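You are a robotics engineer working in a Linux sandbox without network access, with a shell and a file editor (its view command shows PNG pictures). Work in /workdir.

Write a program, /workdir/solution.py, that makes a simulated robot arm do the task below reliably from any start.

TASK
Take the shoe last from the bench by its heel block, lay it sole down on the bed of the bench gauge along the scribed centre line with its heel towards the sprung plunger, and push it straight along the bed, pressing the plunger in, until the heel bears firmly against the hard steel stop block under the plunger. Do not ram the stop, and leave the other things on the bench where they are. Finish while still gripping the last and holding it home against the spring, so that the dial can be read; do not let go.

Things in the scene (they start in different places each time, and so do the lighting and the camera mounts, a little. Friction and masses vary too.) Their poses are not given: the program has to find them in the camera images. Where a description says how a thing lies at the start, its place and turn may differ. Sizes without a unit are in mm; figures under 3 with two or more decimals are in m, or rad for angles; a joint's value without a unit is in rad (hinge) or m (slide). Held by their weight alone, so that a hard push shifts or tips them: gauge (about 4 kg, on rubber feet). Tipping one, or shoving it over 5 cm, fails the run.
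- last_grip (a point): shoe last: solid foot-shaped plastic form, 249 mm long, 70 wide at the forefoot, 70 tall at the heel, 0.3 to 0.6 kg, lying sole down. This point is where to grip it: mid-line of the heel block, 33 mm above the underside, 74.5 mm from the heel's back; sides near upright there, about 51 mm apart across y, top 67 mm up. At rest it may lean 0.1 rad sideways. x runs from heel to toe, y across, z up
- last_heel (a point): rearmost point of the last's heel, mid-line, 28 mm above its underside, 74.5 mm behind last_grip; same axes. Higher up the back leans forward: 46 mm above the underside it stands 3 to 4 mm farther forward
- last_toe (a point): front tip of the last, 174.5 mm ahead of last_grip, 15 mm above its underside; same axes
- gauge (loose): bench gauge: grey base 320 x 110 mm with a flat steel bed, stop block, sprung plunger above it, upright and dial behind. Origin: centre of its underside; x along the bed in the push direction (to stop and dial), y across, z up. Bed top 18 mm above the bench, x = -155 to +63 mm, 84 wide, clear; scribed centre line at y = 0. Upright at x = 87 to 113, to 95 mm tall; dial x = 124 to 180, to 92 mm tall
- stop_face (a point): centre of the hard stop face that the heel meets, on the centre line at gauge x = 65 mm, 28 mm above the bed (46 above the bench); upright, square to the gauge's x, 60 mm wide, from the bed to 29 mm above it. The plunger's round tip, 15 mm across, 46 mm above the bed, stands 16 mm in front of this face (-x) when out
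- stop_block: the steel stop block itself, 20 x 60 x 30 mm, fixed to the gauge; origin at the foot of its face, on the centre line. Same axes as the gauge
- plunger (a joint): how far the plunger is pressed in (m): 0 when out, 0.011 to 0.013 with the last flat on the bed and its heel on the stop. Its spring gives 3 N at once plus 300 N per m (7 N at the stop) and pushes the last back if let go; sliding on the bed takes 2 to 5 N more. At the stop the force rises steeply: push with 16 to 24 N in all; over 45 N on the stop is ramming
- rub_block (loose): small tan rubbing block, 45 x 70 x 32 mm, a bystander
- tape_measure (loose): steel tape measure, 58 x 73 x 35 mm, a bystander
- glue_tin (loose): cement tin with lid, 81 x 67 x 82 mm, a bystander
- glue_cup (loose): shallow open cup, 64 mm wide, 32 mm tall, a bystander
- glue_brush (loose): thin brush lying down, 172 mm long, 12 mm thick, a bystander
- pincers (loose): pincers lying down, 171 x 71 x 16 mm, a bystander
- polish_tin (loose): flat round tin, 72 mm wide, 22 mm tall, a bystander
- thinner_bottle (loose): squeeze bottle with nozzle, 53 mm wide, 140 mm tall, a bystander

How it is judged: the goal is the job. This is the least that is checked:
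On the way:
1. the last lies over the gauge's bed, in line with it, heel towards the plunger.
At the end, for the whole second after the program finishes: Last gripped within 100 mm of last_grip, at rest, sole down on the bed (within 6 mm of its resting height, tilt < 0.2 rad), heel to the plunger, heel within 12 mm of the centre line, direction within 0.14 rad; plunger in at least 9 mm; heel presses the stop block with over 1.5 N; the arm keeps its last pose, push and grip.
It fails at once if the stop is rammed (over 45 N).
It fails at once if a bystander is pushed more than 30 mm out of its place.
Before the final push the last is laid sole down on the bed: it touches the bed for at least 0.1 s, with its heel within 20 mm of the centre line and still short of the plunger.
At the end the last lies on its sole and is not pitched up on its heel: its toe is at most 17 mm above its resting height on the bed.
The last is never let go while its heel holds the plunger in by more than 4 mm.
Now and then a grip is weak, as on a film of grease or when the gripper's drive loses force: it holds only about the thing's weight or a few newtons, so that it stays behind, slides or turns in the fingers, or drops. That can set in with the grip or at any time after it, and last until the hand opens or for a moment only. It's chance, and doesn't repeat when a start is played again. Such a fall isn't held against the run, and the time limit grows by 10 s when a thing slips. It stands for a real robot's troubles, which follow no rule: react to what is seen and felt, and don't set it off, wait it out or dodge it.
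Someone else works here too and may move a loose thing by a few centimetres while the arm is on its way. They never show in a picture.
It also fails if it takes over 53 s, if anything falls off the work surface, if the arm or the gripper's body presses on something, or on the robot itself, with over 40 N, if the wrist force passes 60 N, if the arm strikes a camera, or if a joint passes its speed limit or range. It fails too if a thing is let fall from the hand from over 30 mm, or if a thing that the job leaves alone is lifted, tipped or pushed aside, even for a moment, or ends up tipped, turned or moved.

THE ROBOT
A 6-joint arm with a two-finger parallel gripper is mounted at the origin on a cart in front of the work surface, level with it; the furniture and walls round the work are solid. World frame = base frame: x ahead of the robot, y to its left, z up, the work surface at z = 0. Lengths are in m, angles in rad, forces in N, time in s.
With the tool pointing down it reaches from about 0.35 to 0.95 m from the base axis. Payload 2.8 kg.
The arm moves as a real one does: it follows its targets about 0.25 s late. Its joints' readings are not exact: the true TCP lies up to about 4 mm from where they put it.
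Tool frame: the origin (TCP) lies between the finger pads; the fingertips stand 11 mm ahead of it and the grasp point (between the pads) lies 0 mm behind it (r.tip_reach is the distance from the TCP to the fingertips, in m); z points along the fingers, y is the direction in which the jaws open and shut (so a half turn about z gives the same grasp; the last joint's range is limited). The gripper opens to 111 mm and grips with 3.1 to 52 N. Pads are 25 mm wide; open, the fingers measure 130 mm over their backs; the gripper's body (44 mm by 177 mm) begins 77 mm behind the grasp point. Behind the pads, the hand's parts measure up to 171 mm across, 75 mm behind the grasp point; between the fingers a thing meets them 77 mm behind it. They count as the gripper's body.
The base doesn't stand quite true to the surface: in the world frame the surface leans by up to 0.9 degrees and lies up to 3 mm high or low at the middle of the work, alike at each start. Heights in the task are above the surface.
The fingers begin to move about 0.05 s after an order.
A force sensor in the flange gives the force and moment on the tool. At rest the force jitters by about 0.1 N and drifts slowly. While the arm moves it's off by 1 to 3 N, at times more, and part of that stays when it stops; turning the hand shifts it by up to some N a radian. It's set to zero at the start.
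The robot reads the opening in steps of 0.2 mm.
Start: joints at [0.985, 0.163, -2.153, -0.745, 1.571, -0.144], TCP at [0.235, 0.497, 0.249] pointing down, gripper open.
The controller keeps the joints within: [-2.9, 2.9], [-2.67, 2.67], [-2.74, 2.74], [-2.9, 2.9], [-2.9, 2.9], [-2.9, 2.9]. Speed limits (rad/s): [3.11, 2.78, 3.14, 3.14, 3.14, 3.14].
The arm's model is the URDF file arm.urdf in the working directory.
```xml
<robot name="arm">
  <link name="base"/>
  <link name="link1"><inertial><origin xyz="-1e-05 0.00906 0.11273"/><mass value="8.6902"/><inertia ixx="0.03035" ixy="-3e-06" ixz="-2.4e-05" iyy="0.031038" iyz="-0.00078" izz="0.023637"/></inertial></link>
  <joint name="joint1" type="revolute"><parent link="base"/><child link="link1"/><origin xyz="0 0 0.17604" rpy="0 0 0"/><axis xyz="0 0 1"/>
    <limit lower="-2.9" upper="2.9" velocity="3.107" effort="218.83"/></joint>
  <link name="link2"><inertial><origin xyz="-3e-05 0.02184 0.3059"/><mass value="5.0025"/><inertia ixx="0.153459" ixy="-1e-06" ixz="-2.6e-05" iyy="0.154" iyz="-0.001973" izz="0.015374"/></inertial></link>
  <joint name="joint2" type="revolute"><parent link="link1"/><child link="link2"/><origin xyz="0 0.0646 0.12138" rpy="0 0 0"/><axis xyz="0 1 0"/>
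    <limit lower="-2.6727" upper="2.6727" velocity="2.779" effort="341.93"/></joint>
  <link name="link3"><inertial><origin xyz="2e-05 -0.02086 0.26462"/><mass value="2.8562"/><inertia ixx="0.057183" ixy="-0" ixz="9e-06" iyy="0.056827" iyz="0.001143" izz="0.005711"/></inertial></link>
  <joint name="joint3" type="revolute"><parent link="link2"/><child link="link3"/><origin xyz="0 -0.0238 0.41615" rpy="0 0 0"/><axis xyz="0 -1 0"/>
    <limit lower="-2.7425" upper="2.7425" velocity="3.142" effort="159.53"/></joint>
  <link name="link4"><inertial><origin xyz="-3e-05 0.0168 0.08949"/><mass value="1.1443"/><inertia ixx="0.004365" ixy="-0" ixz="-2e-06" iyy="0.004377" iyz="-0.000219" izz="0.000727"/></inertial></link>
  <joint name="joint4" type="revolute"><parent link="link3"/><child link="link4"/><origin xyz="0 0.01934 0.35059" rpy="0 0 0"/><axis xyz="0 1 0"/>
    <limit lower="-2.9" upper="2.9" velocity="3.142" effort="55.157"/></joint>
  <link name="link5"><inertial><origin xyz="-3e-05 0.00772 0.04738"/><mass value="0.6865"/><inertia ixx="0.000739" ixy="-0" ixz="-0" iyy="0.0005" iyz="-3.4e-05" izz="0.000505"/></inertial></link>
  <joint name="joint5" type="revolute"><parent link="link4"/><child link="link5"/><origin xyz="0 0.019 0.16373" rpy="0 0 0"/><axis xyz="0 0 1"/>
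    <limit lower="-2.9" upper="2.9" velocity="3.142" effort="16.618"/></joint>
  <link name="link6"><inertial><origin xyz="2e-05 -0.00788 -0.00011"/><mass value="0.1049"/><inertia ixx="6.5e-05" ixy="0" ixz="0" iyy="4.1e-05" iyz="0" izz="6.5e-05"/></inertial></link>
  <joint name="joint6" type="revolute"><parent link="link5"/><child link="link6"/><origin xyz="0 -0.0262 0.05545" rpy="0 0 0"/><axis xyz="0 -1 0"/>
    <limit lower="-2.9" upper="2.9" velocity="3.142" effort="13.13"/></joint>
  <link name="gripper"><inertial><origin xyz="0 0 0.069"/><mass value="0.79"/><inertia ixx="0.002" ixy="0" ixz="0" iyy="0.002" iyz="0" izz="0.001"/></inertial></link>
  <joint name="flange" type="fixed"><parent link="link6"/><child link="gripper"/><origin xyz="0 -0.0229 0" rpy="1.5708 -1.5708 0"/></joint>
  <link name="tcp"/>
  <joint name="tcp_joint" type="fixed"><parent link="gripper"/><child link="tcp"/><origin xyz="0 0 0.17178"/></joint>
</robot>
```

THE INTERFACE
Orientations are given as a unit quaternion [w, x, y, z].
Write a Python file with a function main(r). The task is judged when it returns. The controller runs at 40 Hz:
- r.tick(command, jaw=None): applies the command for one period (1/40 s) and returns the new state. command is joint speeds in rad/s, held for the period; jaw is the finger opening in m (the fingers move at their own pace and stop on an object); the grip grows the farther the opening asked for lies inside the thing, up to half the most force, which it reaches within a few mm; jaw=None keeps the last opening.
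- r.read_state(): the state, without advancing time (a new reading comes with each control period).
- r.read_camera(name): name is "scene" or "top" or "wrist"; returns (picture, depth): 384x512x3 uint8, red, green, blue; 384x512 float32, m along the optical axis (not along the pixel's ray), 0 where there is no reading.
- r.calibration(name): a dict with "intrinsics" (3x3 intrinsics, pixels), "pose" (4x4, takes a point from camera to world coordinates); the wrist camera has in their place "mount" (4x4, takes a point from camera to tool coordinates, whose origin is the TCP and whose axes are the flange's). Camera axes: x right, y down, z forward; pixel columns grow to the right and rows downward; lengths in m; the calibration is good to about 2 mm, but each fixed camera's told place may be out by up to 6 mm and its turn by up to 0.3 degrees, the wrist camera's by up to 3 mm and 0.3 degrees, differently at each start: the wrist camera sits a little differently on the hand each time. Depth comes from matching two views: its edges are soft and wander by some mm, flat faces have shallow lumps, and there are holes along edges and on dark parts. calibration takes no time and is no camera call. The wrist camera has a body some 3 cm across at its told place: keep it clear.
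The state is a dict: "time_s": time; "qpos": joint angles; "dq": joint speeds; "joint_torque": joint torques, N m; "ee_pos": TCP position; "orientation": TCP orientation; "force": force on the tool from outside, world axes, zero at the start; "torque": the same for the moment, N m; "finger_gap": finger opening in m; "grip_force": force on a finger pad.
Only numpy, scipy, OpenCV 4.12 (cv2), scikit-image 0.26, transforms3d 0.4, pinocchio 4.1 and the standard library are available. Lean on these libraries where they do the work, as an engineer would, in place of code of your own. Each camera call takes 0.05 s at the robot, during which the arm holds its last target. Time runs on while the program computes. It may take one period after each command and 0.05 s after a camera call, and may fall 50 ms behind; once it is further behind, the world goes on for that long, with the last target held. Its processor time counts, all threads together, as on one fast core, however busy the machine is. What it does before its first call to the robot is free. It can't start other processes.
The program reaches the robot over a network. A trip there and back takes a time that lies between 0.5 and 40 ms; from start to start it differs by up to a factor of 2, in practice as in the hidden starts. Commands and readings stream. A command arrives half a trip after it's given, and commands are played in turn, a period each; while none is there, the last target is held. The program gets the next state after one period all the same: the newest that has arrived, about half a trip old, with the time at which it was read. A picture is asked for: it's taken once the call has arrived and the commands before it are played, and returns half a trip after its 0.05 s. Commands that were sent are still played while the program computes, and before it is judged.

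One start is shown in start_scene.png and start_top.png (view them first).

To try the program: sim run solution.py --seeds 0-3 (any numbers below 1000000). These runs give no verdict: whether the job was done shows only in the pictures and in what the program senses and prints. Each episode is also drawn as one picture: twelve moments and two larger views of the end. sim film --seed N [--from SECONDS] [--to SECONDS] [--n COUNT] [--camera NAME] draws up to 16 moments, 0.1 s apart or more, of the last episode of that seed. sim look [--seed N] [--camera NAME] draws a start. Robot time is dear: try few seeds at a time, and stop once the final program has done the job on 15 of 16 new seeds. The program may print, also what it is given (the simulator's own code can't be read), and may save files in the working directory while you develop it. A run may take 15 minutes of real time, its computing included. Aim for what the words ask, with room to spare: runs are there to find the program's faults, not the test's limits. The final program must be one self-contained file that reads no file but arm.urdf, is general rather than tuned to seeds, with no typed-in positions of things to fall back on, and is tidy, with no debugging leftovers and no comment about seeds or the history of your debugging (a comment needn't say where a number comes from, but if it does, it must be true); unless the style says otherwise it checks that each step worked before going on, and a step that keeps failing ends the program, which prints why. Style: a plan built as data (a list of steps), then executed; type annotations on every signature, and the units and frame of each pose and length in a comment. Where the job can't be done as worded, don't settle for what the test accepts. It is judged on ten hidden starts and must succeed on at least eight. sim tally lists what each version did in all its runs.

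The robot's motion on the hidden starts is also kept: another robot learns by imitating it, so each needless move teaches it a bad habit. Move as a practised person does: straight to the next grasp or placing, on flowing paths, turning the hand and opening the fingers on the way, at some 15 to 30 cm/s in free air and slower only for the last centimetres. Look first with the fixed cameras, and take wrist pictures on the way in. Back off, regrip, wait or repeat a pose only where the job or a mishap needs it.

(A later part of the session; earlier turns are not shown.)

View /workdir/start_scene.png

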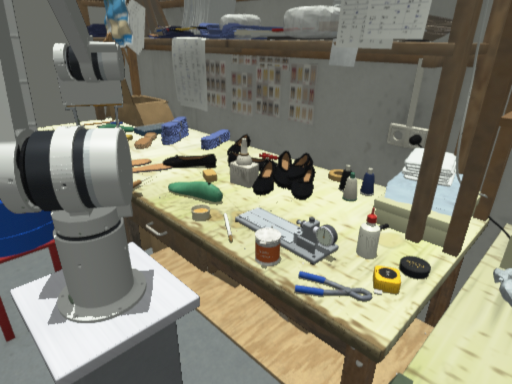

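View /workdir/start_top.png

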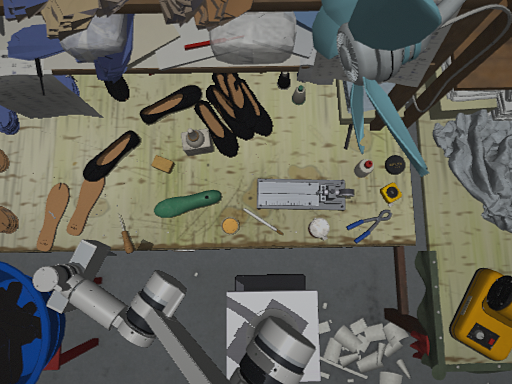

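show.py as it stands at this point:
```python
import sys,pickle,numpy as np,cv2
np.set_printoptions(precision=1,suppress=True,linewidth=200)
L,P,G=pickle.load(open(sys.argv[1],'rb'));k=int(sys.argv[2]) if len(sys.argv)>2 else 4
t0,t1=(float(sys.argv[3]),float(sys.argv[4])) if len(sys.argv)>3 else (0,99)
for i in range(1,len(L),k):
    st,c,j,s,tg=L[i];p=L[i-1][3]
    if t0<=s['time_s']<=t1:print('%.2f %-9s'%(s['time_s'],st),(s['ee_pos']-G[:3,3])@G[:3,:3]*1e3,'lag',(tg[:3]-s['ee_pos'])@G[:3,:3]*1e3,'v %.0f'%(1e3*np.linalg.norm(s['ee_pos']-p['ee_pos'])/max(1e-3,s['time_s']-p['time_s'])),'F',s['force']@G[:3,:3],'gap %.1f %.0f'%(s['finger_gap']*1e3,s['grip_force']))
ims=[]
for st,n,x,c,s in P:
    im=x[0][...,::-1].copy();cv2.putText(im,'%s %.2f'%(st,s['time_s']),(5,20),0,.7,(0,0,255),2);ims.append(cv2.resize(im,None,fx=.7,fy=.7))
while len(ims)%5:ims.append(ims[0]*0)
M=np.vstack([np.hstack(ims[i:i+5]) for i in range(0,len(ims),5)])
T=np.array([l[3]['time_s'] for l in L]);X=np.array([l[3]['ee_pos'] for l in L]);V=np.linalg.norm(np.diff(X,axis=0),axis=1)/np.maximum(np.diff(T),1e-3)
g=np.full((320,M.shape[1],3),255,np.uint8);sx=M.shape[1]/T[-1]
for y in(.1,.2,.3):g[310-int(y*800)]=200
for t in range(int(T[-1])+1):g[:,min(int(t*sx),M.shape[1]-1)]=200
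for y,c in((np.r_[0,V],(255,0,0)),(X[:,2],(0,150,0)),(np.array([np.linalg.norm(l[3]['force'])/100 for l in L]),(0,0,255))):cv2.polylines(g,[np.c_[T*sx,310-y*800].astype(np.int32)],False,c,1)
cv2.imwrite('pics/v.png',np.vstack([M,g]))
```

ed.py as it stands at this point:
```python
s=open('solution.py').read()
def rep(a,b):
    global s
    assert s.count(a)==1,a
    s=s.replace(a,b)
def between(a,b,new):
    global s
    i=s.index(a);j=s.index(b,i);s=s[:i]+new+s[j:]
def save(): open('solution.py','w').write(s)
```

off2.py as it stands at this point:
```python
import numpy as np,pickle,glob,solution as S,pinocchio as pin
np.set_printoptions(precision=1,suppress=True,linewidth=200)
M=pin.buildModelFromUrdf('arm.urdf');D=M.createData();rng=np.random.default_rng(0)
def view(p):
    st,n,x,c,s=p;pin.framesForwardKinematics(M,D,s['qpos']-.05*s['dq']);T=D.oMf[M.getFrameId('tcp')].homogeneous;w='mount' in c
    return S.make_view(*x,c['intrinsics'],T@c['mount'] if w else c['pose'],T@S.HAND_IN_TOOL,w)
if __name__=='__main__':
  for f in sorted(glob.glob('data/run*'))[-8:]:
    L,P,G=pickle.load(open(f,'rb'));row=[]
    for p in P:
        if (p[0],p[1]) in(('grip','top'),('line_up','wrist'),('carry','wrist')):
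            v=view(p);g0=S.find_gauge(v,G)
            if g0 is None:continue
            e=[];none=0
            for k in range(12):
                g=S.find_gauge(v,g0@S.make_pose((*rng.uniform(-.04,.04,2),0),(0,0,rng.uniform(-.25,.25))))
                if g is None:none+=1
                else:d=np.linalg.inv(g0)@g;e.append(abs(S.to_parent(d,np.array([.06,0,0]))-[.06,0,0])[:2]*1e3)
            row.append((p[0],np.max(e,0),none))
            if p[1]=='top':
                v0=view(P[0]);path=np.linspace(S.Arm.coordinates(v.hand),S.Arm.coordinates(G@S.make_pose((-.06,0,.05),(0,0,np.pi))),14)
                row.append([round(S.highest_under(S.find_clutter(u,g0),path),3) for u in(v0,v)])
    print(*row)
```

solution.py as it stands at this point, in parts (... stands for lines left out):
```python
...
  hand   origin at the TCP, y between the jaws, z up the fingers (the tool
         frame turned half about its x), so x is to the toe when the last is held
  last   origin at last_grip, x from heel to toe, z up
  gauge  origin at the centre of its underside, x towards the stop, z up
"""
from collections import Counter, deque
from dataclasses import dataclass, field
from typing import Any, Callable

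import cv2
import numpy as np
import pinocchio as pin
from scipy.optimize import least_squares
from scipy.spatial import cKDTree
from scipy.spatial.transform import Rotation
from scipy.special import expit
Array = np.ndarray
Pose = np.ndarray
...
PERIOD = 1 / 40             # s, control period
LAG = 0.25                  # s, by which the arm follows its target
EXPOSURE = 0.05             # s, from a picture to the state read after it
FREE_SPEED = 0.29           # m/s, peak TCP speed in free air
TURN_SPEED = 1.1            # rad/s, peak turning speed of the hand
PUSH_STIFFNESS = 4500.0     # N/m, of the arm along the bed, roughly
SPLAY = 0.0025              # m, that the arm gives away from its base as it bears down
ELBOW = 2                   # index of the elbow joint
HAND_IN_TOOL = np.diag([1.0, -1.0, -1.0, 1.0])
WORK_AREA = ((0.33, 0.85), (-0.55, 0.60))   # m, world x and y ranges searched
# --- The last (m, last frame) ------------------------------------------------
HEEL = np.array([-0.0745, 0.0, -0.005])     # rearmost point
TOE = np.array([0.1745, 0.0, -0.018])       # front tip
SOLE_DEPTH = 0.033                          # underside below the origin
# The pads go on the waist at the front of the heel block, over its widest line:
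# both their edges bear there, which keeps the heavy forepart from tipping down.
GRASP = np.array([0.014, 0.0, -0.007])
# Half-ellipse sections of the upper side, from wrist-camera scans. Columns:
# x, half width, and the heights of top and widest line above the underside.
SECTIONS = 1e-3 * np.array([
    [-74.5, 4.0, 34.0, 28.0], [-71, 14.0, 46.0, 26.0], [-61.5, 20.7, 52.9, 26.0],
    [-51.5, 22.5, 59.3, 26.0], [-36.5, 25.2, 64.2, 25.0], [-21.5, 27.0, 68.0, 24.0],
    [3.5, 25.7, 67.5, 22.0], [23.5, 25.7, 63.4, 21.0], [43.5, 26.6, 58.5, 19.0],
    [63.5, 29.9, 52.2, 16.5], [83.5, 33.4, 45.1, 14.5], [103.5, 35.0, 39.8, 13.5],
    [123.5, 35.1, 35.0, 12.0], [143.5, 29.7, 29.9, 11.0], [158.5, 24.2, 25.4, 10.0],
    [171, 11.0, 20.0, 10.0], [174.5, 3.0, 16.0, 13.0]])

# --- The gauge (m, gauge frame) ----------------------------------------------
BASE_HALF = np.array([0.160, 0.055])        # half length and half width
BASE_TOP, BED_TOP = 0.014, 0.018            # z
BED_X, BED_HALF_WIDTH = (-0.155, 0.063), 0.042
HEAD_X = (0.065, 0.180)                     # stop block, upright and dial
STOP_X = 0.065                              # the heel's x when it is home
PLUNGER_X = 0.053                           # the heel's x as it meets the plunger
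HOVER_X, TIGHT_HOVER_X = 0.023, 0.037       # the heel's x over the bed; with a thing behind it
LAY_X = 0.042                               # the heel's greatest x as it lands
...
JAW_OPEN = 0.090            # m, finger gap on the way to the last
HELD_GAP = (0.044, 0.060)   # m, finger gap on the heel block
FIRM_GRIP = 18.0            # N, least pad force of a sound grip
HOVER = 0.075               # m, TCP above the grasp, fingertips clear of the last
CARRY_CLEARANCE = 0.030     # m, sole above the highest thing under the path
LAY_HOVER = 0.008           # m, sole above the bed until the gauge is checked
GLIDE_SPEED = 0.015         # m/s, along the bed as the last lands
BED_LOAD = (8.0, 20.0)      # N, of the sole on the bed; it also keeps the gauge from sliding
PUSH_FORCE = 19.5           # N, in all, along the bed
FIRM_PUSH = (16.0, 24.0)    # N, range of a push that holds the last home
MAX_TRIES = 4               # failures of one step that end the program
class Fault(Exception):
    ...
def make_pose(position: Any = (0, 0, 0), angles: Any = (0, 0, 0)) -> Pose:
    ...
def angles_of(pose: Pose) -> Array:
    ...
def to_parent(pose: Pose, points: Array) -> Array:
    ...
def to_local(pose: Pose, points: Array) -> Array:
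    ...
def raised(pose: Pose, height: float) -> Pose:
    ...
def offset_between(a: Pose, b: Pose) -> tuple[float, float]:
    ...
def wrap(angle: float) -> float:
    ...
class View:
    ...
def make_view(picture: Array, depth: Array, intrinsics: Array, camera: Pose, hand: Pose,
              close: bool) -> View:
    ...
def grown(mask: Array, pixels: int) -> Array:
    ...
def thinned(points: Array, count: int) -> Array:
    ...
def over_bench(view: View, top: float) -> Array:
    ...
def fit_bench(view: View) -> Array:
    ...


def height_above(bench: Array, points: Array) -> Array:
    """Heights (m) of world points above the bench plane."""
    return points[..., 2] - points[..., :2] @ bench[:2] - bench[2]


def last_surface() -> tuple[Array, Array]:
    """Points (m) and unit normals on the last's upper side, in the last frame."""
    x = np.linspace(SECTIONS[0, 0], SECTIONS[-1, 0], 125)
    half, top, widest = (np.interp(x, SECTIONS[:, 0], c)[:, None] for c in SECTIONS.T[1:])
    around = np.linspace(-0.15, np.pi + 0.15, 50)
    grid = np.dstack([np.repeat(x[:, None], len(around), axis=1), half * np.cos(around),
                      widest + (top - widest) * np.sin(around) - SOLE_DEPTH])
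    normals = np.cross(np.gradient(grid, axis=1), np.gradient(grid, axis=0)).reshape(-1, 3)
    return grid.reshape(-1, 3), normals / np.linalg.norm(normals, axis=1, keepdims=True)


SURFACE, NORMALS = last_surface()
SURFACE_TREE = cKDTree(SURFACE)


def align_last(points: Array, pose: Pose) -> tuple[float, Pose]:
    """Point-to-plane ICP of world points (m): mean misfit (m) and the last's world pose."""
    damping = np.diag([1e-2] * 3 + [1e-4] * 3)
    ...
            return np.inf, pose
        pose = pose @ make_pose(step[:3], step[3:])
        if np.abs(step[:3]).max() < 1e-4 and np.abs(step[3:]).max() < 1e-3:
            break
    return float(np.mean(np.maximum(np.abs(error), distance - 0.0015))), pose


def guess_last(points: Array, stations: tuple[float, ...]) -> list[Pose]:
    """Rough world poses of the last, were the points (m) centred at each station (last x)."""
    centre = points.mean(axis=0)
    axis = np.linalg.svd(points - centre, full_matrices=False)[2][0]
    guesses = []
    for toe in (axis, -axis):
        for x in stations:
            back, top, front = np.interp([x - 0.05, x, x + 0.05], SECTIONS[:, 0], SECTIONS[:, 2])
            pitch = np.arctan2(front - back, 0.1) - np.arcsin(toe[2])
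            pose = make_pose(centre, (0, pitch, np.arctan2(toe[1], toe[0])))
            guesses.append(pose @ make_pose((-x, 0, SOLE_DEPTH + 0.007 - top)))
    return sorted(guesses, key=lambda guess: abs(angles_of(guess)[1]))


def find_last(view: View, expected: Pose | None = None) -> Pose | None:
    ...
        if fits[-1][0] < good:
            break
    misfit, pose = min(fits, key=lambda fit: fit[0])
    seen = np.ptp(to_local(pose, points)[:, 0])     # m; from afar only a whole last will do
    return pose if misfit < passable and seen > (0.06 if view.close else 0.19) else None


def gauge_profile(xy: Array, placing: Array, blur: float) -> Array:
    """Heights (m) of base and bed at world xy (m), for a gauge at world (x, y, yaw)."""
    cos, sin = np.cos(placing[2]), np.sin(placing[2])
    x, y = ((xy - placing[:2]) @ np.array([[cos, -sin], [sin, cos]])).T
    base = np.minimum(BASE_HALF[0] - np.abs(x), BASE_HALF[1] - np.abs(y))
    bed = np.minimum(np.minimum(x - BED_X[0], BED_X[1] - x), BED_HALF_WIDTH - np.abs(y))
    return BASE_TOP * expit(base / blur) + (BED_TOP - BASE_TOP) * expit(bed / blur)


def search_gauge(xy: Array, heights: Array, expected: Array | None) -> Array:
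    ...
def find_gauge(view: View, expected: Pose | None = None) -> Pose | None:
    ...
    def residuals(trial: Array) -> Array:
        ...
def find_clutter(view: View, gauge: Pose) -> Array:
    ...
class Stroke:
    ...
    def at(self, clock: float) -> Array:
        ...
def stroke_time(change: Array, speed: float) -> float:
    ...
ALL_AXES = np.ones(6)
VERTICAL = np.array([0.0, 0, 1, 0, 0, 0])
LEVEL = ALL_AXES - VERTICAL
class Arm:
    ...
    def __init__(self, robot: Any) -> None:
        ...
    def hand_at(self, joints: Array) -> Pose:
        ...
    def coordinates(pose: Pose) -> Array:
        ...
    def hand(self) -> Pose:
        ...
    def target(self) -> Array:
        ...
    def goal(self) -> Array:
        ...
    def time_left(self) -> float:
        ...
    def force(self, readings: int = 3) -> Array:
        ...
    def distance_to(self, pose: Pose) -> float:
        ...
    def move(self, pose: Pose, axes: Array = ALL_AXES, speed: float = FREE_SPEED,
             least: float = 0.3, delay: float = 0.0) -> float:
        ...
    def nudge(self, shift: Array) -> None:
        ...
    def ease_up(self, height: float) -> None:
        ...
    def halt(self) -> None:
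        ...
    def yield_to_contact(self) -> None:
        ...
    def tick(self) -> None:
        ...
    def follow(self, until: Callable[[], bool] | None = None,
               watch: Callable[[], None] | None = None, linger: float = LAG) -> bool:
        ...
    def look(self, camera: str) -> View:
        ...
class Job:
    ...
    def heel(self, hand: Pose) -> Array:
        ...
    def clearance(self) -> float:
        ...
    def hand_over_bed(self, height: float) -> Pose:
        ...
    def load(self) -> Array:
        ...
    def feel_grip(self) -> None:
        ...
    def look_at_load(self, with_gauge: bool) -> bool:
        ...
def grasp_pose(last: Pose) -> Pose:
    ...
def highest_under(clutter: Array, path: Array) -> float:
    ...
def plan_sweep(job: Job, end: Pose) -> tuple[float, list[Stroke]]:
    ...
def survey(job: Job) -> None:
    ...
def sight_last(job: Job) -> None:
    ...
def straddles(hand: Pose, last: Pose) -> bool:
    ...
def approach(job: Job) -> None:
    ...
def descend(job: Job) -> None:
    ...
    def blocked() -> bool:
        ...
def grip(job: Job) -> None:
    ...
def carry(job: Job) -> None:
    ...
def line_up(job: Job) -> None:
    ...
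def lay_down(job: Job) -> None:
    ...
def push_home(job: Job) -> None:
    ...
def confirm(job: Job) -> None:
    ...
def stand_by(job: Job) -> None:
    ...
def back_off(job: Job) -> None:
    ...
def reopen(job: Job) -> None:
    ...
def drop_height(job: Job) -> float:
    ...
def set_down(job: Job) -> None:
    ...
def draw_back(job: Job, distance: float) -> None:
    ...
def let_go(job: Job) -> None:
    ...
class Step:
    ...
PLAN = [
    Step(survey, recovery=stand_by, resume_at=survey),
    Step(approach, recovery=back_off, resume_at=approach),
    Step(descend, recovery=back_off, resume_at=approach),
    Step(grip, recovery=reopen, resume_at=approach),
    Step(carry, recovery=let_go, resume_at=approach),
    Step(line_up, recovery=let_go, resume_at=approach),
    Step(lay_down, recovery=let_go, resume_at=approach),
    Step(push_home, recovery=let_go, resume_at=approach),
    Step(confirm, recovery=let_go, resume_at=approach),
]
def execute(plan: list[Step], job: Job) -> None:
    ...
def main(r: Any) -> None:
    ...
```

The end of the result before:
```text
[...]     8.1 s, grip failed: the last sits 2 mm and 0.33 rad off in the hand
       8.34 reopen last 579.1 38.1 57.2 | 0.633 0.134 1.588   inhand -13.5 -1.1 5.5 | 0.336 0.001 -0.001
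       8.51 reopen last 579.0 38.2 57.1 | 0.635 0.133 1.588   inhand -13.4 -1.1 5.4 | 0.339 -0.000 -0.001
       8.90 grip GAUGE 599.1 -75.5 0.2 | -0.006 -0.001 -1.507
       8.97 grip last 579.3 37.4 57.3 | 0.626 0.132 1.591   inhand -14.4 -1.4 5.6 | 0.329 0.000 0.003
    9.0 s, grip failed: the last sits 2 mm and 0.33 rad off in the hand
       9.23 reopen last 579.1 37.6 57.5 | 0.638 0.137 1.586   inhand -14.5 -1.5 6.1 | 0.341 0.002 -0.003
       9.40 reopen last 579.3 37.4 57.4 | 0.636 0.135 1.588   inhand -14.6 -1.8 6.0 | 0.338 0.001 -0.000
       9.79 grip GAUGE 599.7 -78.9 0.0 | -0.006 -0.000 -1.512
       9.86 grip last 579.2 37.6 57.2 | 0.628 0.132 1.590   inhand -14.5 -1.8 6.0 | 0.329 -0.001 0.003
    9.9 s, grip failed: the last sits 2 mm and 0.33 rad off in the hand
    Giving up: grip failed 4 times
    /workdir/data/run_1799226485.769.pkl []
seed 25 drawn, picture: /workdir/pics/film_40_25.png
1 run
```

```bash
cd /workdir; python show.py data/run_1799226485.769.pkl 400 >/dev/null; cp pics/v.png pics/v2.png; python show.py data/run_1799226517.929.pkl 400 > /dev/null
```

View /workdir/pics/v.png

View /workdir/pics/film_40_25.png

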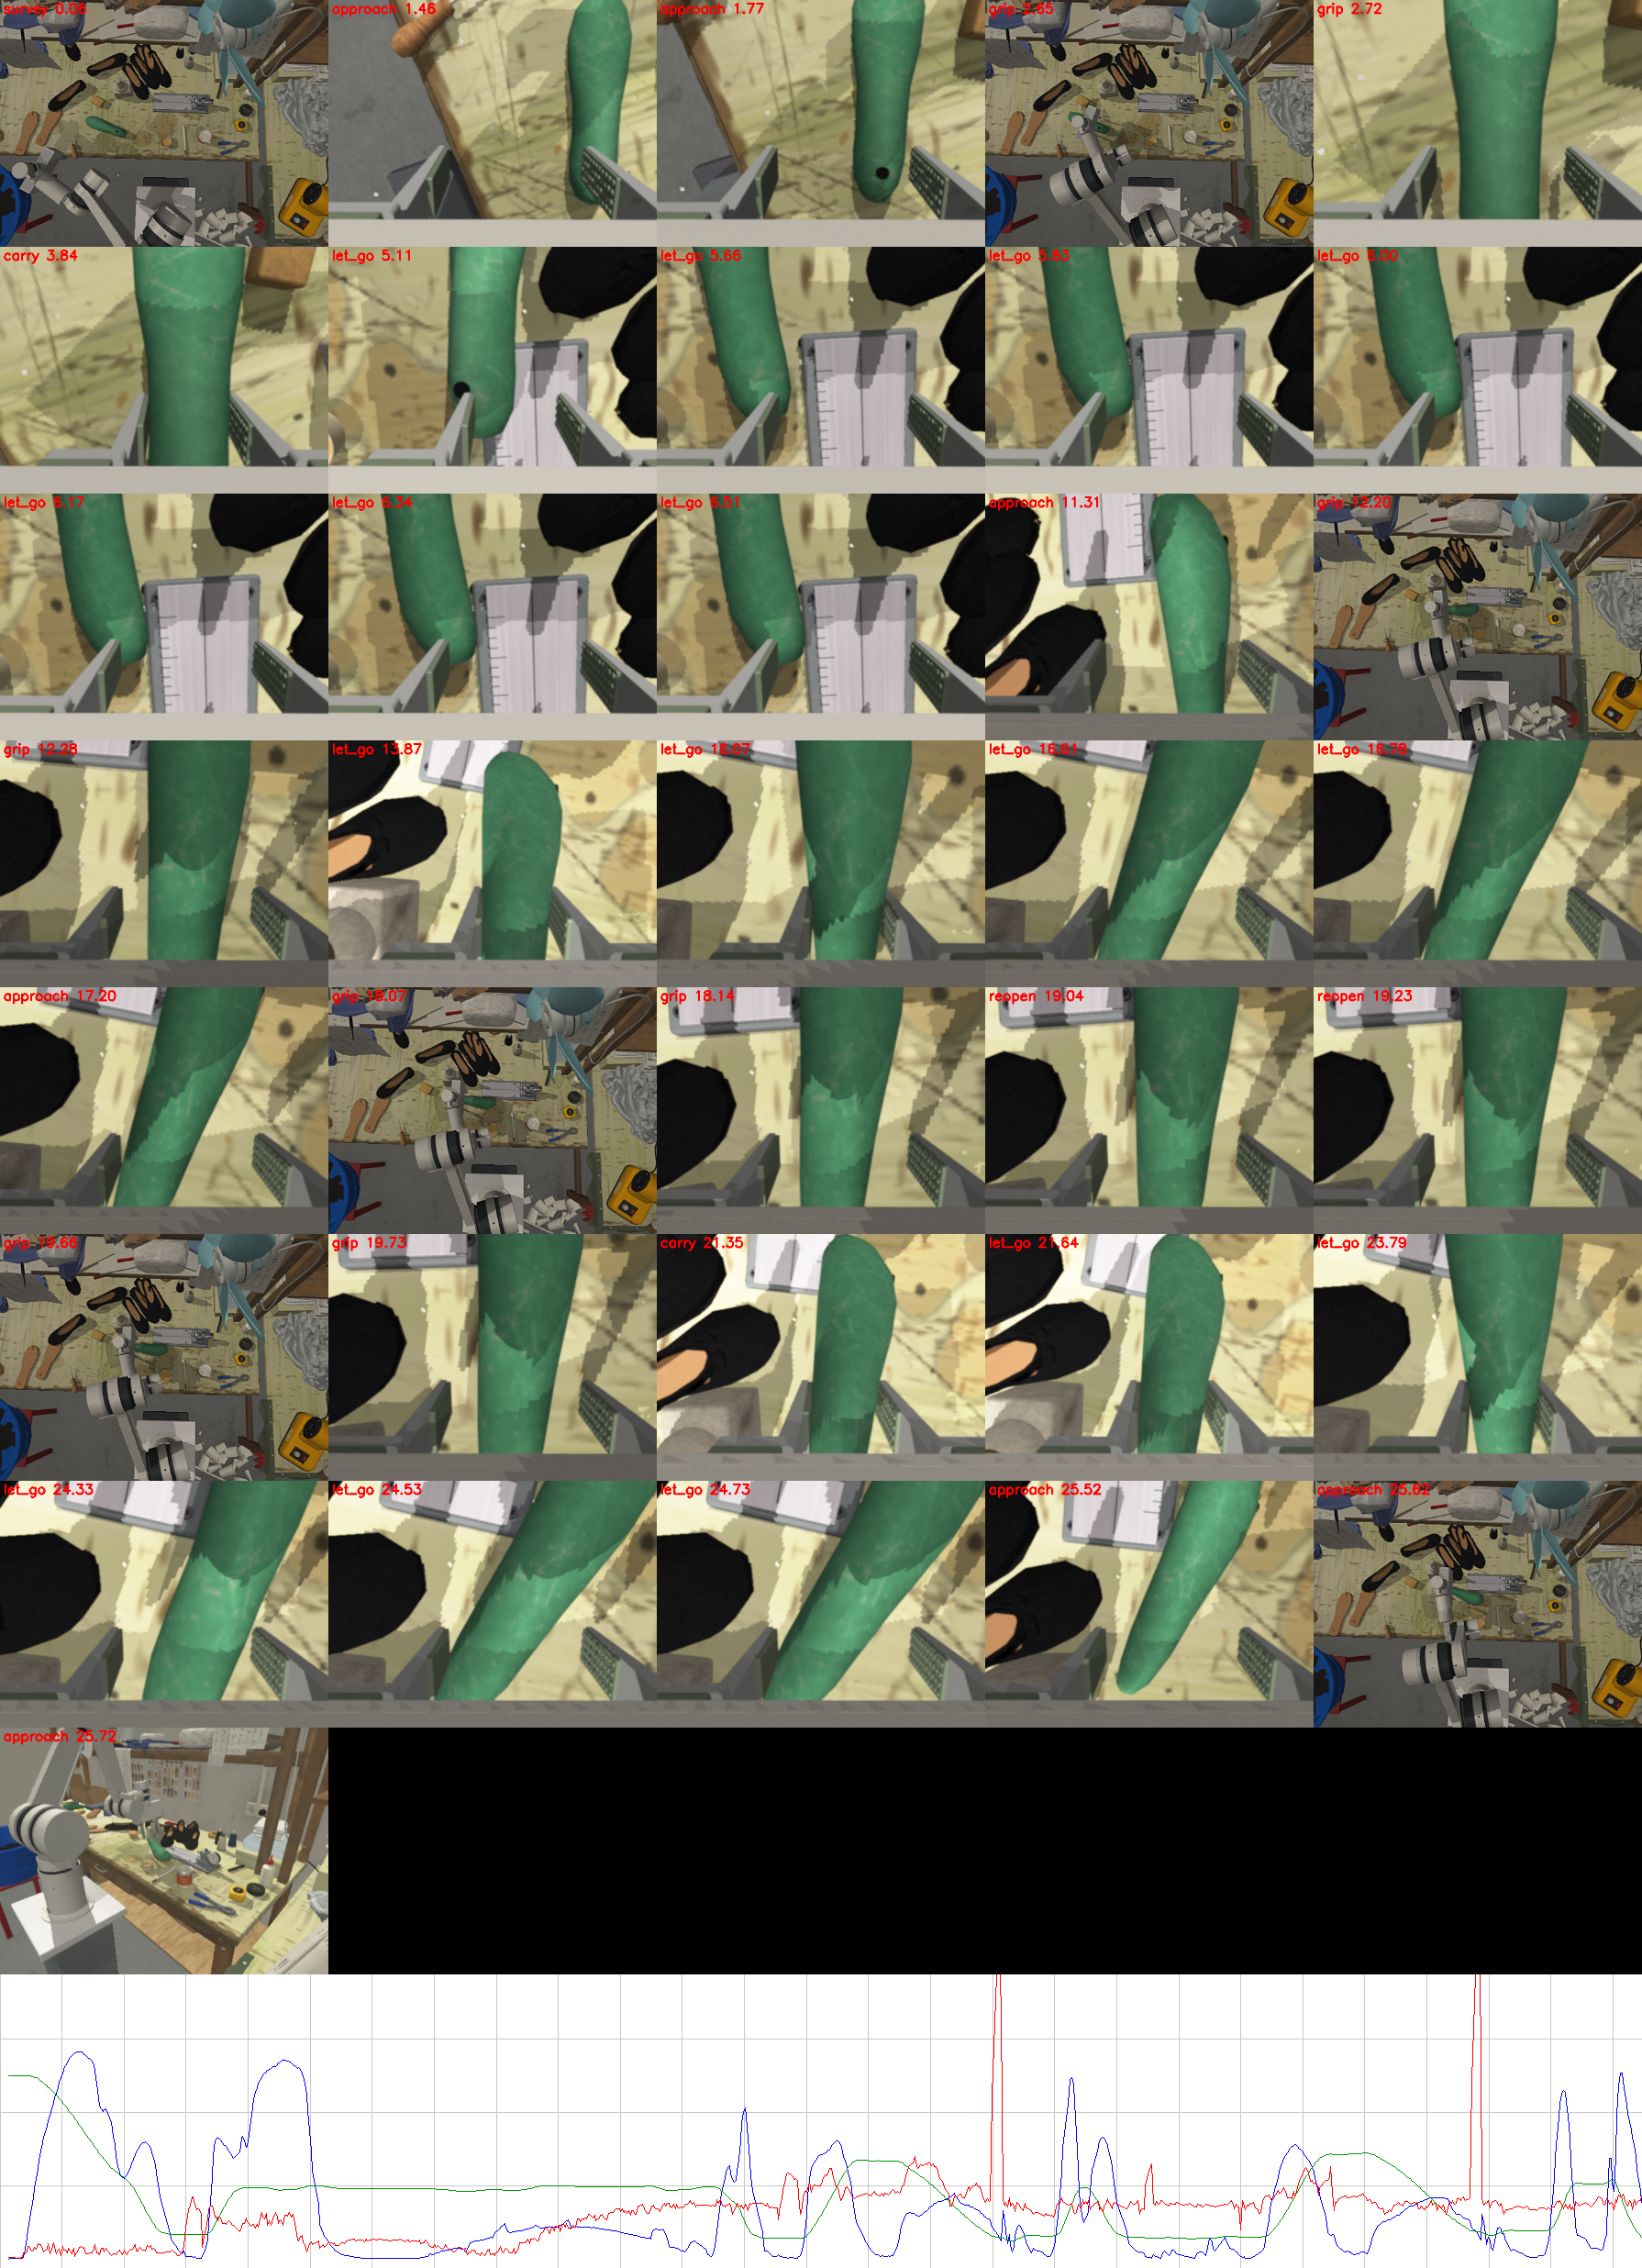

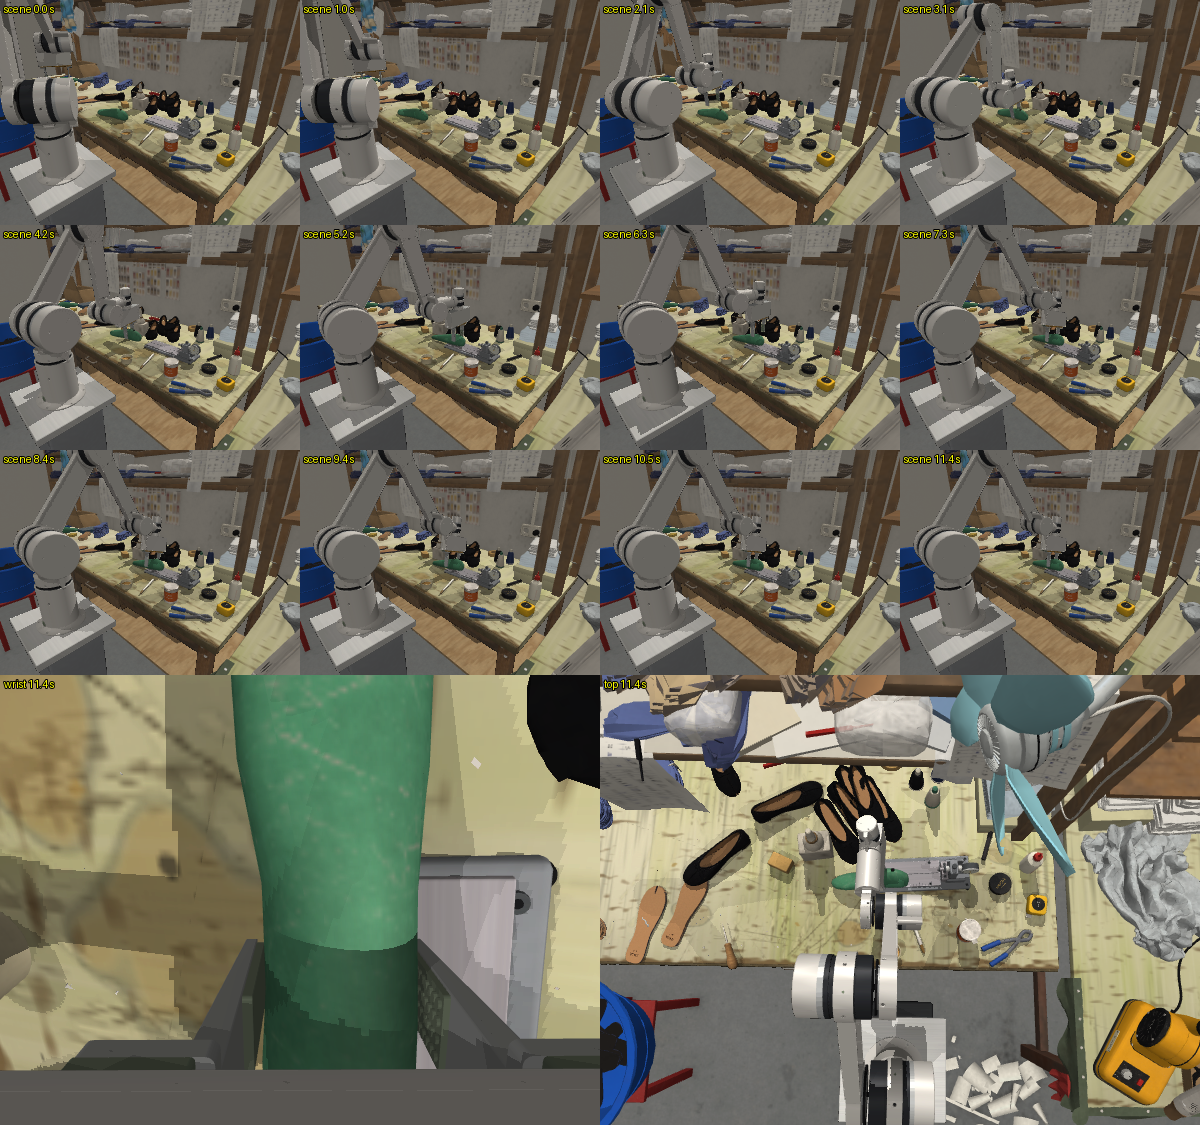

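```bash
cd /workdir; cp solution.py sol_v1.py; python - <<'E'
from ed import *
between("# Half-ellipse sections","\n# --- The gauge",'''# Sections made of two half ellipses, after wrist-camera scans. Columns: x, half
# width, and the heights of top, widest line and bottom above the underside.
SECTIONS = 1e-3 * np.array([
    [-74.5, 4.0, 34.0, 28.0, 20], [-71, 14.0, 46.0, 26.0, 10], [-61.5, 20.7, 52.9, 26.0, 4],
    [-51.5, 22.5, 59.3, 26.0, 2], [-36.5, 25.2, 64.2, 25.0, 0], [-21.5, 27.0, 68.0, 24.0, 0],
    [3.5, 25.7, 67.5, 22.0, 0], [23.5, 25.7, 63.4, 21.0, 0], [43.5, 26.6, 58.5, 19.0, 0],
    [63.5, 29.9, 52.2, 16.5, 0], [83.5, 33.4, 45.1, 14.5, 0], [103.5, 35.0, 39.8, 13.5, 0],
    [123.5, 35.1, 35.0, 12.0, 0], [143.5, 29.7, 29.9, 11.0, 1], [158.5, 24.2, 25.4, 10.0, 3],
    [171, 11.0, 20.0, 11.0, 6], [174.5, 3.0, 16.0, 13.0, 10]])
''')
between("def last_surface","SURFACE, NORMALS =",'''def last_surface() -> tuple[Array, Array]:
    """Points (m) and unit normals on the last's surface, in the last frame."""
    x = np.linspace(SECTIONS[0, 0], SECTIONS[-1, 0], 125)
    half, top, widest, bottom = (np.interp(x, SECTIONS[:, 0], c)[:, None] for c in SECTIONS.T[1:])
    around = np.linspace(0, 2 * np.pi, 90)
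    rise = np.where(around < np.pi, top - widest, widest - bottom) * np.sin(around)
    grid = np.dstack([np.repeat(x[:, None], len(around), axis=1), half * np.cos(around),
                      widest + rise - SOLE_DEPTH])
    normals = np.cross(np.gradient(grid, axis=1), np.gradient(grid, axis=0)).reshape(-1, 3)
    return grid.reshape(-1, 3), normals / np.linalg.norm(normals, axis=1, keepdims=True)


''')
between("def guess_last","def gauge_profile",'''def guess_last(points: Array, toe: Array, station: float, roll: float) -> Pose:
    """Rough world pose of the last from world points (m) on its upper side.

    The points run along the world direction `toe` and are centred at last
    x = `station` (m); the last is rolled by `roll` (rad).
    """
    x, _, z = to_parent(make_pose(angles=(roll, 0, 0)), SURFACE).T
    back, ridge, front = (z[np.abs(x - station - dx) < 0.004].max() for dx in (-0.04, 0, 0.04))
    pitch = np.arctan2(front - back, 0.08) - np.arcsin(toe[2])
    pose = make_pose(points.mean(axis=0), (0, pitch, np.arctan2(toe[1], toe[0])))
    return pose @ make_pose((-station, 0, 0.007 - ridge), (roll, 0, 0))


def find_last(view: View, expected: Pose | None = None) -> Pose | None:
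    """World pose of the last, or None if nothing in view has its colour and shape."""
    mask = ~grown(~view.green, 2 if view.close else 1) & over_bench(view, 0.25)
    count, labels, stats, _ = cv2.connectedComponentsWithStats(mask.astype(np.uint8))
    if count < 2 or stats[1:, cv2.CC_STAT_AREA].max() < (1200 if view.close else 200):
        return None
    points = thinned(view.points[labels == 1 + stats[1:, cv2.CC_STAT_AREA].argmax()], 500)
    axis = np.linalg.svd(points - points.mean(axis=0), full_matrices=False)[2][0]
    if not view.close:                      # from afar, only a whole last on its sole will do
        if np.ptp(points @ axis) < 0.2:
            return None
        misfit, pose = min((align_last(points, guess_last(points, toe, 0.05, 0.0))
                            for toe in (axis, -axis)), key=lambda fit: fit[0])
        return pose if misfit < 0.004 else None
    fits = [align_last(points, expected)]
    toe = axis * np.sign(axis @ expected[:3, 0])            # it does not turn end for end
    for roll, station in product((0.0, 1.6, -1.6, np.pi), (0.05, 0.0, 0.1, -0.03)):
        if fits[-1][0] < 0.00055:
            break
        fits.append(align_last(points, guess_last(points, toe, station, roll)))
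    misfit, pose = min(fits, key=lambda fit: fit[0])
    return pose if misfit < 0.0012 else None


''')
rep("from typing","from itertools import product\nfrom typing")
save()
E
cat > off5.py <<'E'
from off2 import *
import time,sys
np.set_printoptions(precision=3)
al=S.align_last;rec=[]
def a2(p,g): r=al(p,g);rec.append(r);return r
S.align_last=a2
def run(f,t0,t1,verbose):
    L,P,G=pickle.load(open(f,'rb'));e=S.find_last(view(P[0]));out=['%.2f/%.2f'%(rec[-1][0]*1e3,rec[-2][0]*1e3)]
    for p in P[1:]:
        if p[1]!='wrist' or p[4]['time_s']>t1:continue
        v=view(p);rec.clear();t=time.time()
        if p[0] in('carry','line_up','confirm'):e=v.hand@S.make_pose(-S.GRASP)
        T=S.find_last(v,e);t=time.time()-t
        if T is not None:e=T
        if verbose and p[4]['time_s']>t0:print(p[0],'%.2f'%p[4]['time_s'],None if T is None else np.r_[T[:3,3],S.angles_of(T)],'%.3f'%t,[('%.2f'%(m*1e3),'%.1f'%S.angles_of(q)[0]) for m,q in sorted(rec,key=lambda r:r[0])[:6]])
        out.append('%.2f(%d)'%(min(r[0] for r in rec)*1e3,len(rec)))
    if not verbose:print(*out)
run('data/run_1799226517.929.pkl',4,12.3,1);run('data/run_1799226485.769.pkl',4,7.3,1)
for f in sorted(glob.glob('data/run*'))[12:29]:run(f,0,12,0)
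E
OMP_NUM_THREADS=1 python off5.py
```

```text
let_go 5.11 [ 0.575  0.094  0.052 -0.397  0.116  1.503] 0.006 [('0.45', '-0.4'), ('inf', '-0.1')]
let_go 5.66 [ 0.523  0.091  0.033 -2.355  0.142  1.691] 0.097 [('0.58', '-2.4'), ('0.58', '-2.4'), ('0.75', '3.1'), ('0.75', '3.1'), ('0.75', '3.1'), ('0.79', '0.8')]
let_go 5.83 [ 0.532  0.089  0.027 -1.932 -0.008  1.703] 0.097 [('0.65', '-1.9'), ('0.65', '-1.9'), ('0.65', '-1.9'), ('0.65', '-1.9'), ('0.87', '2.7'), ('0.87', '2.7')]
let_go 6.00 [ 0.532  0.089  0.028 -1.892 -0.011  1.71 ] 0.082 [('0.61', '-1.9'), ('0.61', '-1.9'), ('0.61', '-1.9'), ('0.61', '-1.9'), ('0.83', '1.0'), ('0.83', '1.0')]
let_go 6.17 [ 0.532  0.089  0.027 -1.968 -0.005  1.709] 0.092 [('0.65', '-2.0'), ('0.65', '-2.0'), ('0.65', '-2.0'), ('0.65', '-2.0'), ('0.87', '2.6'), ('0.87', '2.7')]
let_go 6.34 [ 0.532  0.089  0.027 -1.922 -0.006  1.706] 0.090 [('0.64', '-1.9'), ('0.64', '-1.9'), ('0.64', '-1.9'), ('0.64', '-1.9'), ('0.85', '2.6'), ('0.85', '2.6')]
let_go 6.51 [ 0.532  0.089  0.027 -1.964 -0.007  1.704] 0.095 [('0.64', '-2.0'), ('0.64', '-2.0'), ('0.64', '-2.0'), ('0.64', '-2.0'), ('0.82', '1.0'), ('0.82', '1.0')]
approach 11.31 [ 0.532  0.096  0.028 -2.033 -0.01   1.703] 0.099 [('0.59', '-2.0'), ('0.59', '-2.0'), ('0.59', '-2.0'), ('0.59', '-2.0'), ('0.59', '-2.0'), ('0.59', '-2.0')]
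grip 12.28 [ 0.531  0.104  0.027 -2.048 -0.021  1.702] 0.003 [('0.51', '-2.0')]
Traceback (most recent call last):
  File "/workdir/off5.py", line 18, in <module>
    run('data/run_1799226517.929.pkl',4,12.3,1);run('data/run_1799226485.769.pkl',4,7.3,1)
                                                ~~~^^^^^^^^^^^^^^^^^^^^^^^^^^^^^^^^^^^^^^^
  File "/workdir/off5.py", line 8, in run
    L,P,G=pickle.load(open(f,'rb'));e=S.find_last(view(P[0]));out=['%.2f/%.2f'%(rec[-1][0]*1e3,rec[-2][0]*1e3)]
                                                                                               ~~~^^^^
IndexError: list index out of range
```

```bash
cd /workdir; cat > off6.py <<'E'
from off2 import *
import cv2
ims=[]
for f in sorted(glob.glob('data/run*'))[11:]:
    L,P,G=pickle.load(open(f,'rb'));v=view(P[0]);m=~S.grown(~v.green,1)&S.over_bench(v,.25);c,lab,st,ce=cv2.connectedComponentsWithStats(m.astype(np.uint8));k=1+st[1:,4].argmax();Q=v.points[lab==k];ax=np.linalg.svd(Q-Q.mean(0),full_matrices=False)[2][0]
    hsv=cv2.cvtColor(P[0][2][0],cv2.COLOR_RGB2HSV)[lab==k];print(f[-12:],len(Q),'%.3f %.3f'%(np.ptp(Q@ax),np.ptp(S.thinned(Q,500)@ax)),np.percentile(hsv,[1,99],axis=0).ravel())
    x,y=ce[k].astype(int);a=P[0][2][0][y-30:y+30,x-50:x+50,::-1];b=a.copy();b[(lab==k)[y-30:y+30,x-50:x+50]]=255;ims.append(cv2.resize(np.vstack([a,b]),None,fx=3,fy=3,interpolation=0))
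ims=ims[-12:];cv2.imwrite('pics/v.png',np.vstack([np.hstack(ims[:6]),np.hstack(ims[6:])]))
E
python off6.py
```

View /workdir/pics/v.png

```text
6043.247.pkl 762 0.237 0.237 [ 69.   86.   65.6  75.  125.  120.4]
6045.300.pkl 761 0.241 0.237 [ 69.   82.6  61.   74.  121.4 122. ]
6048.742.pkl 660 0.234 0.234 [ 63.  72.  89.  68.  93. 118.]
6161.688.pkl 660 0.234 0.234 [ 63.  72.  89.  68.  93. 118.]
6163.463.pkl 761 0.241 0.237 [ 69.   82.6  61.   74.  121.4 122. ]
6207.254.pkl 762 0.237 0.237 [ 69.   86.   65.6  75.  125.  120.4]
6265.521.pkl 729 0.233 0.233 [ 67.3  84.   71.3  72.7 120.  127. ]
6265.564.pkl 502 0.200 0.200 [ 64.  72.  89.  69.  89. 115.]
6266.950.pkl 759 0.237 0.237 [ 69.   85.6  65.6  74.  120.  112. ]
6268.237.pkl 731 0.246 0.246 [ 66.  86.  54.  72. 119. 115.]
6291.426.pkl 762 0.233 0.232 [ 69.   83.6  63.2  75.  129.  121. ]
6291.553.pkl 723 0.232 0.232 [ 69.   87.2  63.   74.  126.  108. ]
6292.446.pkl 412 0.196 0.196 [ 63.1  74.2  86.   70.  102.  129. ]
6294.605.pkl 703 0.245 0.242 [ 69.  84.  75.  73. 113. 119.]
6316.782.pkl 756 0.234 0.234 [ 67.  84.  72.  72. 121. 112.]
6316.979.pkl 824 0.237 0.237 [ 72.  89.  63.  76. 132. 118.]
6319.098.pkl 674 0.234 0.230 [ 67.   76.5  70.   72.  102.  110. ]
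6319.613.pkl 755 0.238 0.238 [ 67.   82.   59.6  74.  125.5 123.5]
6485.769.pkl 412 0.196 0.196 [ 63.1  74.2  86.   70.  102.  129. ]
6487.380.pkl 502 0.200 0.200 [ 64.  72.  89.  69.  89. 115.]
6488.735.pkl 759 0.237 0.237 [ 69.   85.6  65.6  74.  120.  112. ]
6517.929.pkl 731 0.246 0.246 [ 66.  86.  54.  72. 119. 115.]
```

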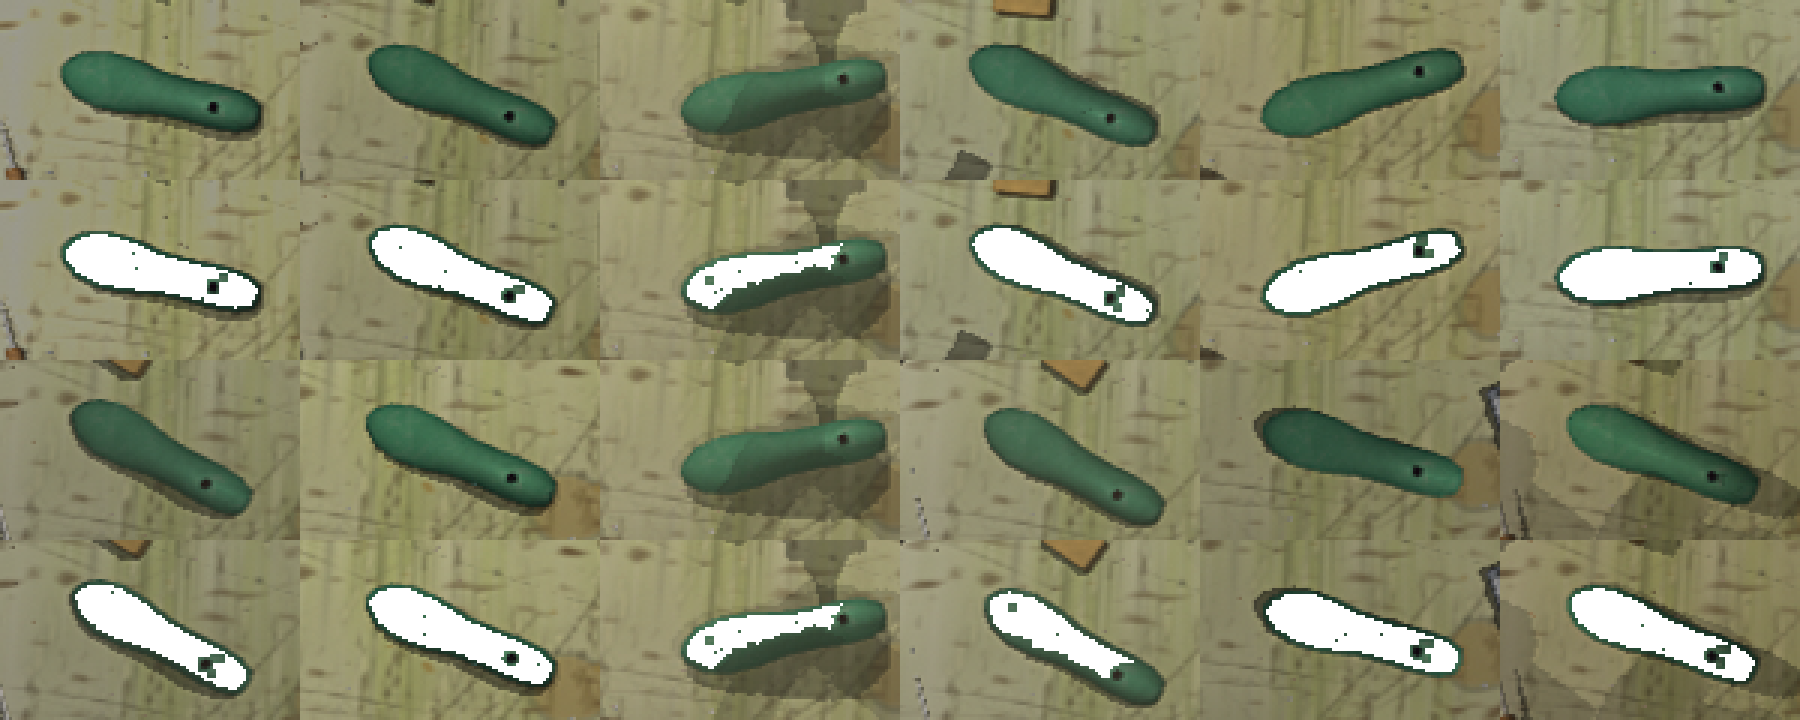

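```bash
cd /workdir; cat > off7.py <<'E'
from off2 import *
import cv2
for f in sorted(glob.glob('data/run*'))[11:29]:
    L,P,G=pickle.load(open(f,'rb'));o=[]
    for p in (P[0],P[2],[p for p in P if p[0]=='line_up'][0]):
        v=view(p);im=p[2][0][::2,::2] if v.close else p[2][0];hsv=cv2.cvtColor(np.ascontiguousarray(im),cv2.COLOR_RGB2HSV);h=S.height_above(S.fit_bench(v),v.points);ok=S.over_bench(v,.12)
        m=(cv2.inRange(hsv,(48,40,15),(100,255,255))>0)&ok;e=~S.grown(~m,1);c,lab,st,_=cv2.connectedComponentsWithStats(e.astype(np.uint8));a=np.sort(st[1:,4])[::-1];k=lab==1+st[1:,4].argmax()
        b=ok&(abs(h)<.003)&~S.grown(k,4);l=S.to_local(G,v.points);g=ok&(abs(l[...,0])<.15)&(abs(l[...,1])<.048)&(h<.025)&~S.grown(k,4)
        o.append('%s last H%s S%d bench H<%d gauge S<%s |'%(a[:2],np.percentile(hsv[k][:,0],[1,99]).astype(int),np.percentile(hsv[k][:,1],1),np.percentile(hsv[b][:,0],99),int(np.percentile(hsv[g][:,1],97)) if g.any() else '-'))
    print(*o)
E
python off7.py
```

```text
[739] last H[70 75] S88 bench H<31 gauge S<13 | [5780] last H[71 76] S83 bench H<34 gauge S<- | [11178] last H[71 76] S79 bench H<32 gauge S<26 |
[756] last H[68 74] S78 bench H<30 gauge S<31 | [6144] last H[69 75] S79 bench H<30 gauge S<- | [11289] last H[69 75] S76 bench H<28 gauge S<33 |
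[743] last H[61 68] S66 bench H<28 gauge S<9 | [5992] last H[66 73] S79 bench H<31 gauge S<- | [11291] last H[66 73] S74 bench H<29 gauge S<17 |
[743] last H[61 68] S66 bench H<28 gauge S<9 | [6081] last H[66 73] S77 bench H<31 gauge S<- | [10969] last H[66 73] S76 bench H<29 gauge S<19 |
[756] last H[68 74] S78 bench H<30 gauge S<31 | [6144] last H[69 75] S79 bench H<30 gauge S<- | [9349] last H[69 75] S78 bench H<28 gauge S<31 |
[739] last H[70 75] S88 bench H<31 gauge S<13 | [5700] last H[71 76] S83 bench H<34 gauge S<- | [11059] last H[71 76] S79 bench H<32 gauge S<27 |
[760] last H[66 73] S79 bench H<31 gauge S<19 | [6135] last H[68 74] S82 bench H<31 gauge S<- | [11161] last H[68 75] S80 bench H<31 gauge S<29 |
[733] last H[61 69] S63 bench H<31 gauge S<17 | [5862] last H[69 75] S79 bench H<31 gauge S<- | [10624] last H[69 75] S77 bench H<30 gauge S<25 |
[766] last H[68 75] S81 bench H<32 gauge S<18 | [6195] last H[68 74] S75 bench H<33 gauge S<- | [11135     1] last H[68 75] S75 bench H<31 gauge S<28 |
[748] last H[63 72] S76 bench H<28 gauge S<18 | [6094] last H[64 72] S73 bench H<29 gauge S<- | [11361] last H[65 72] S72 bench H<28 gauge S<15 |
[775] last H[69 75] S83 bench H<30 gauge S<13 | [5458] last H[70 76] S83 bench H<33 gauge S<- | [10630] last H[70 76] S76 bench H<33 gauge S<27 |
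[729] last H[68 74] S85 bench H<31 gauge S<10 | [6026] last H[70 75] S76 bench H<32 gauge S<- | [10893] last H[70 76] S78 bench H<30 gauge S<23 |
[751] last H[56 70] S60 bench H<29 gauge S<14 | [5922] last H[68 74] S80 bench H<32 gauge S<- | [11347] last H[68 74] S75 bench H<29 gauge S<22 |
[761] last H[68 74] S75 bench H<32 gauge S<26 | [6164] last H[70 76] S84 bench H<33 gauge S<- | [11503] last H[71 76] S79 bench H<31 gauge S<31 |
[769] last H[65 73] S78 bench H<29 gauge S<10 | [6138] last H[68 74] S84 bench H<31 gauge S<- | [11468     1] last H[67 74] S76 bench H<29 gauge S<17 |
[850] last H[72 76] S87 bench H<33 gauge S<28 | [5757] last H[72 76] S84 bench H<34 gauge S<- | [10899] last H[72 76] S79 bench H<32 gauge S<36 |
[741] last H[66 72] S72 bench H<31 gauge S<28 | [6089] last H[70 76] S86 bench H<35 gauge S<- | [11166] last H[71 76] S83 bench H<33 gauge S<32 |
[751] last H[67 74] S82 bench H<31 gauge S<12 | [5699] last H[67 74] S79 bench H<31 gauge S<- | [10481] last H[67 74] S75 bench H<30 gauge S<16 |
```

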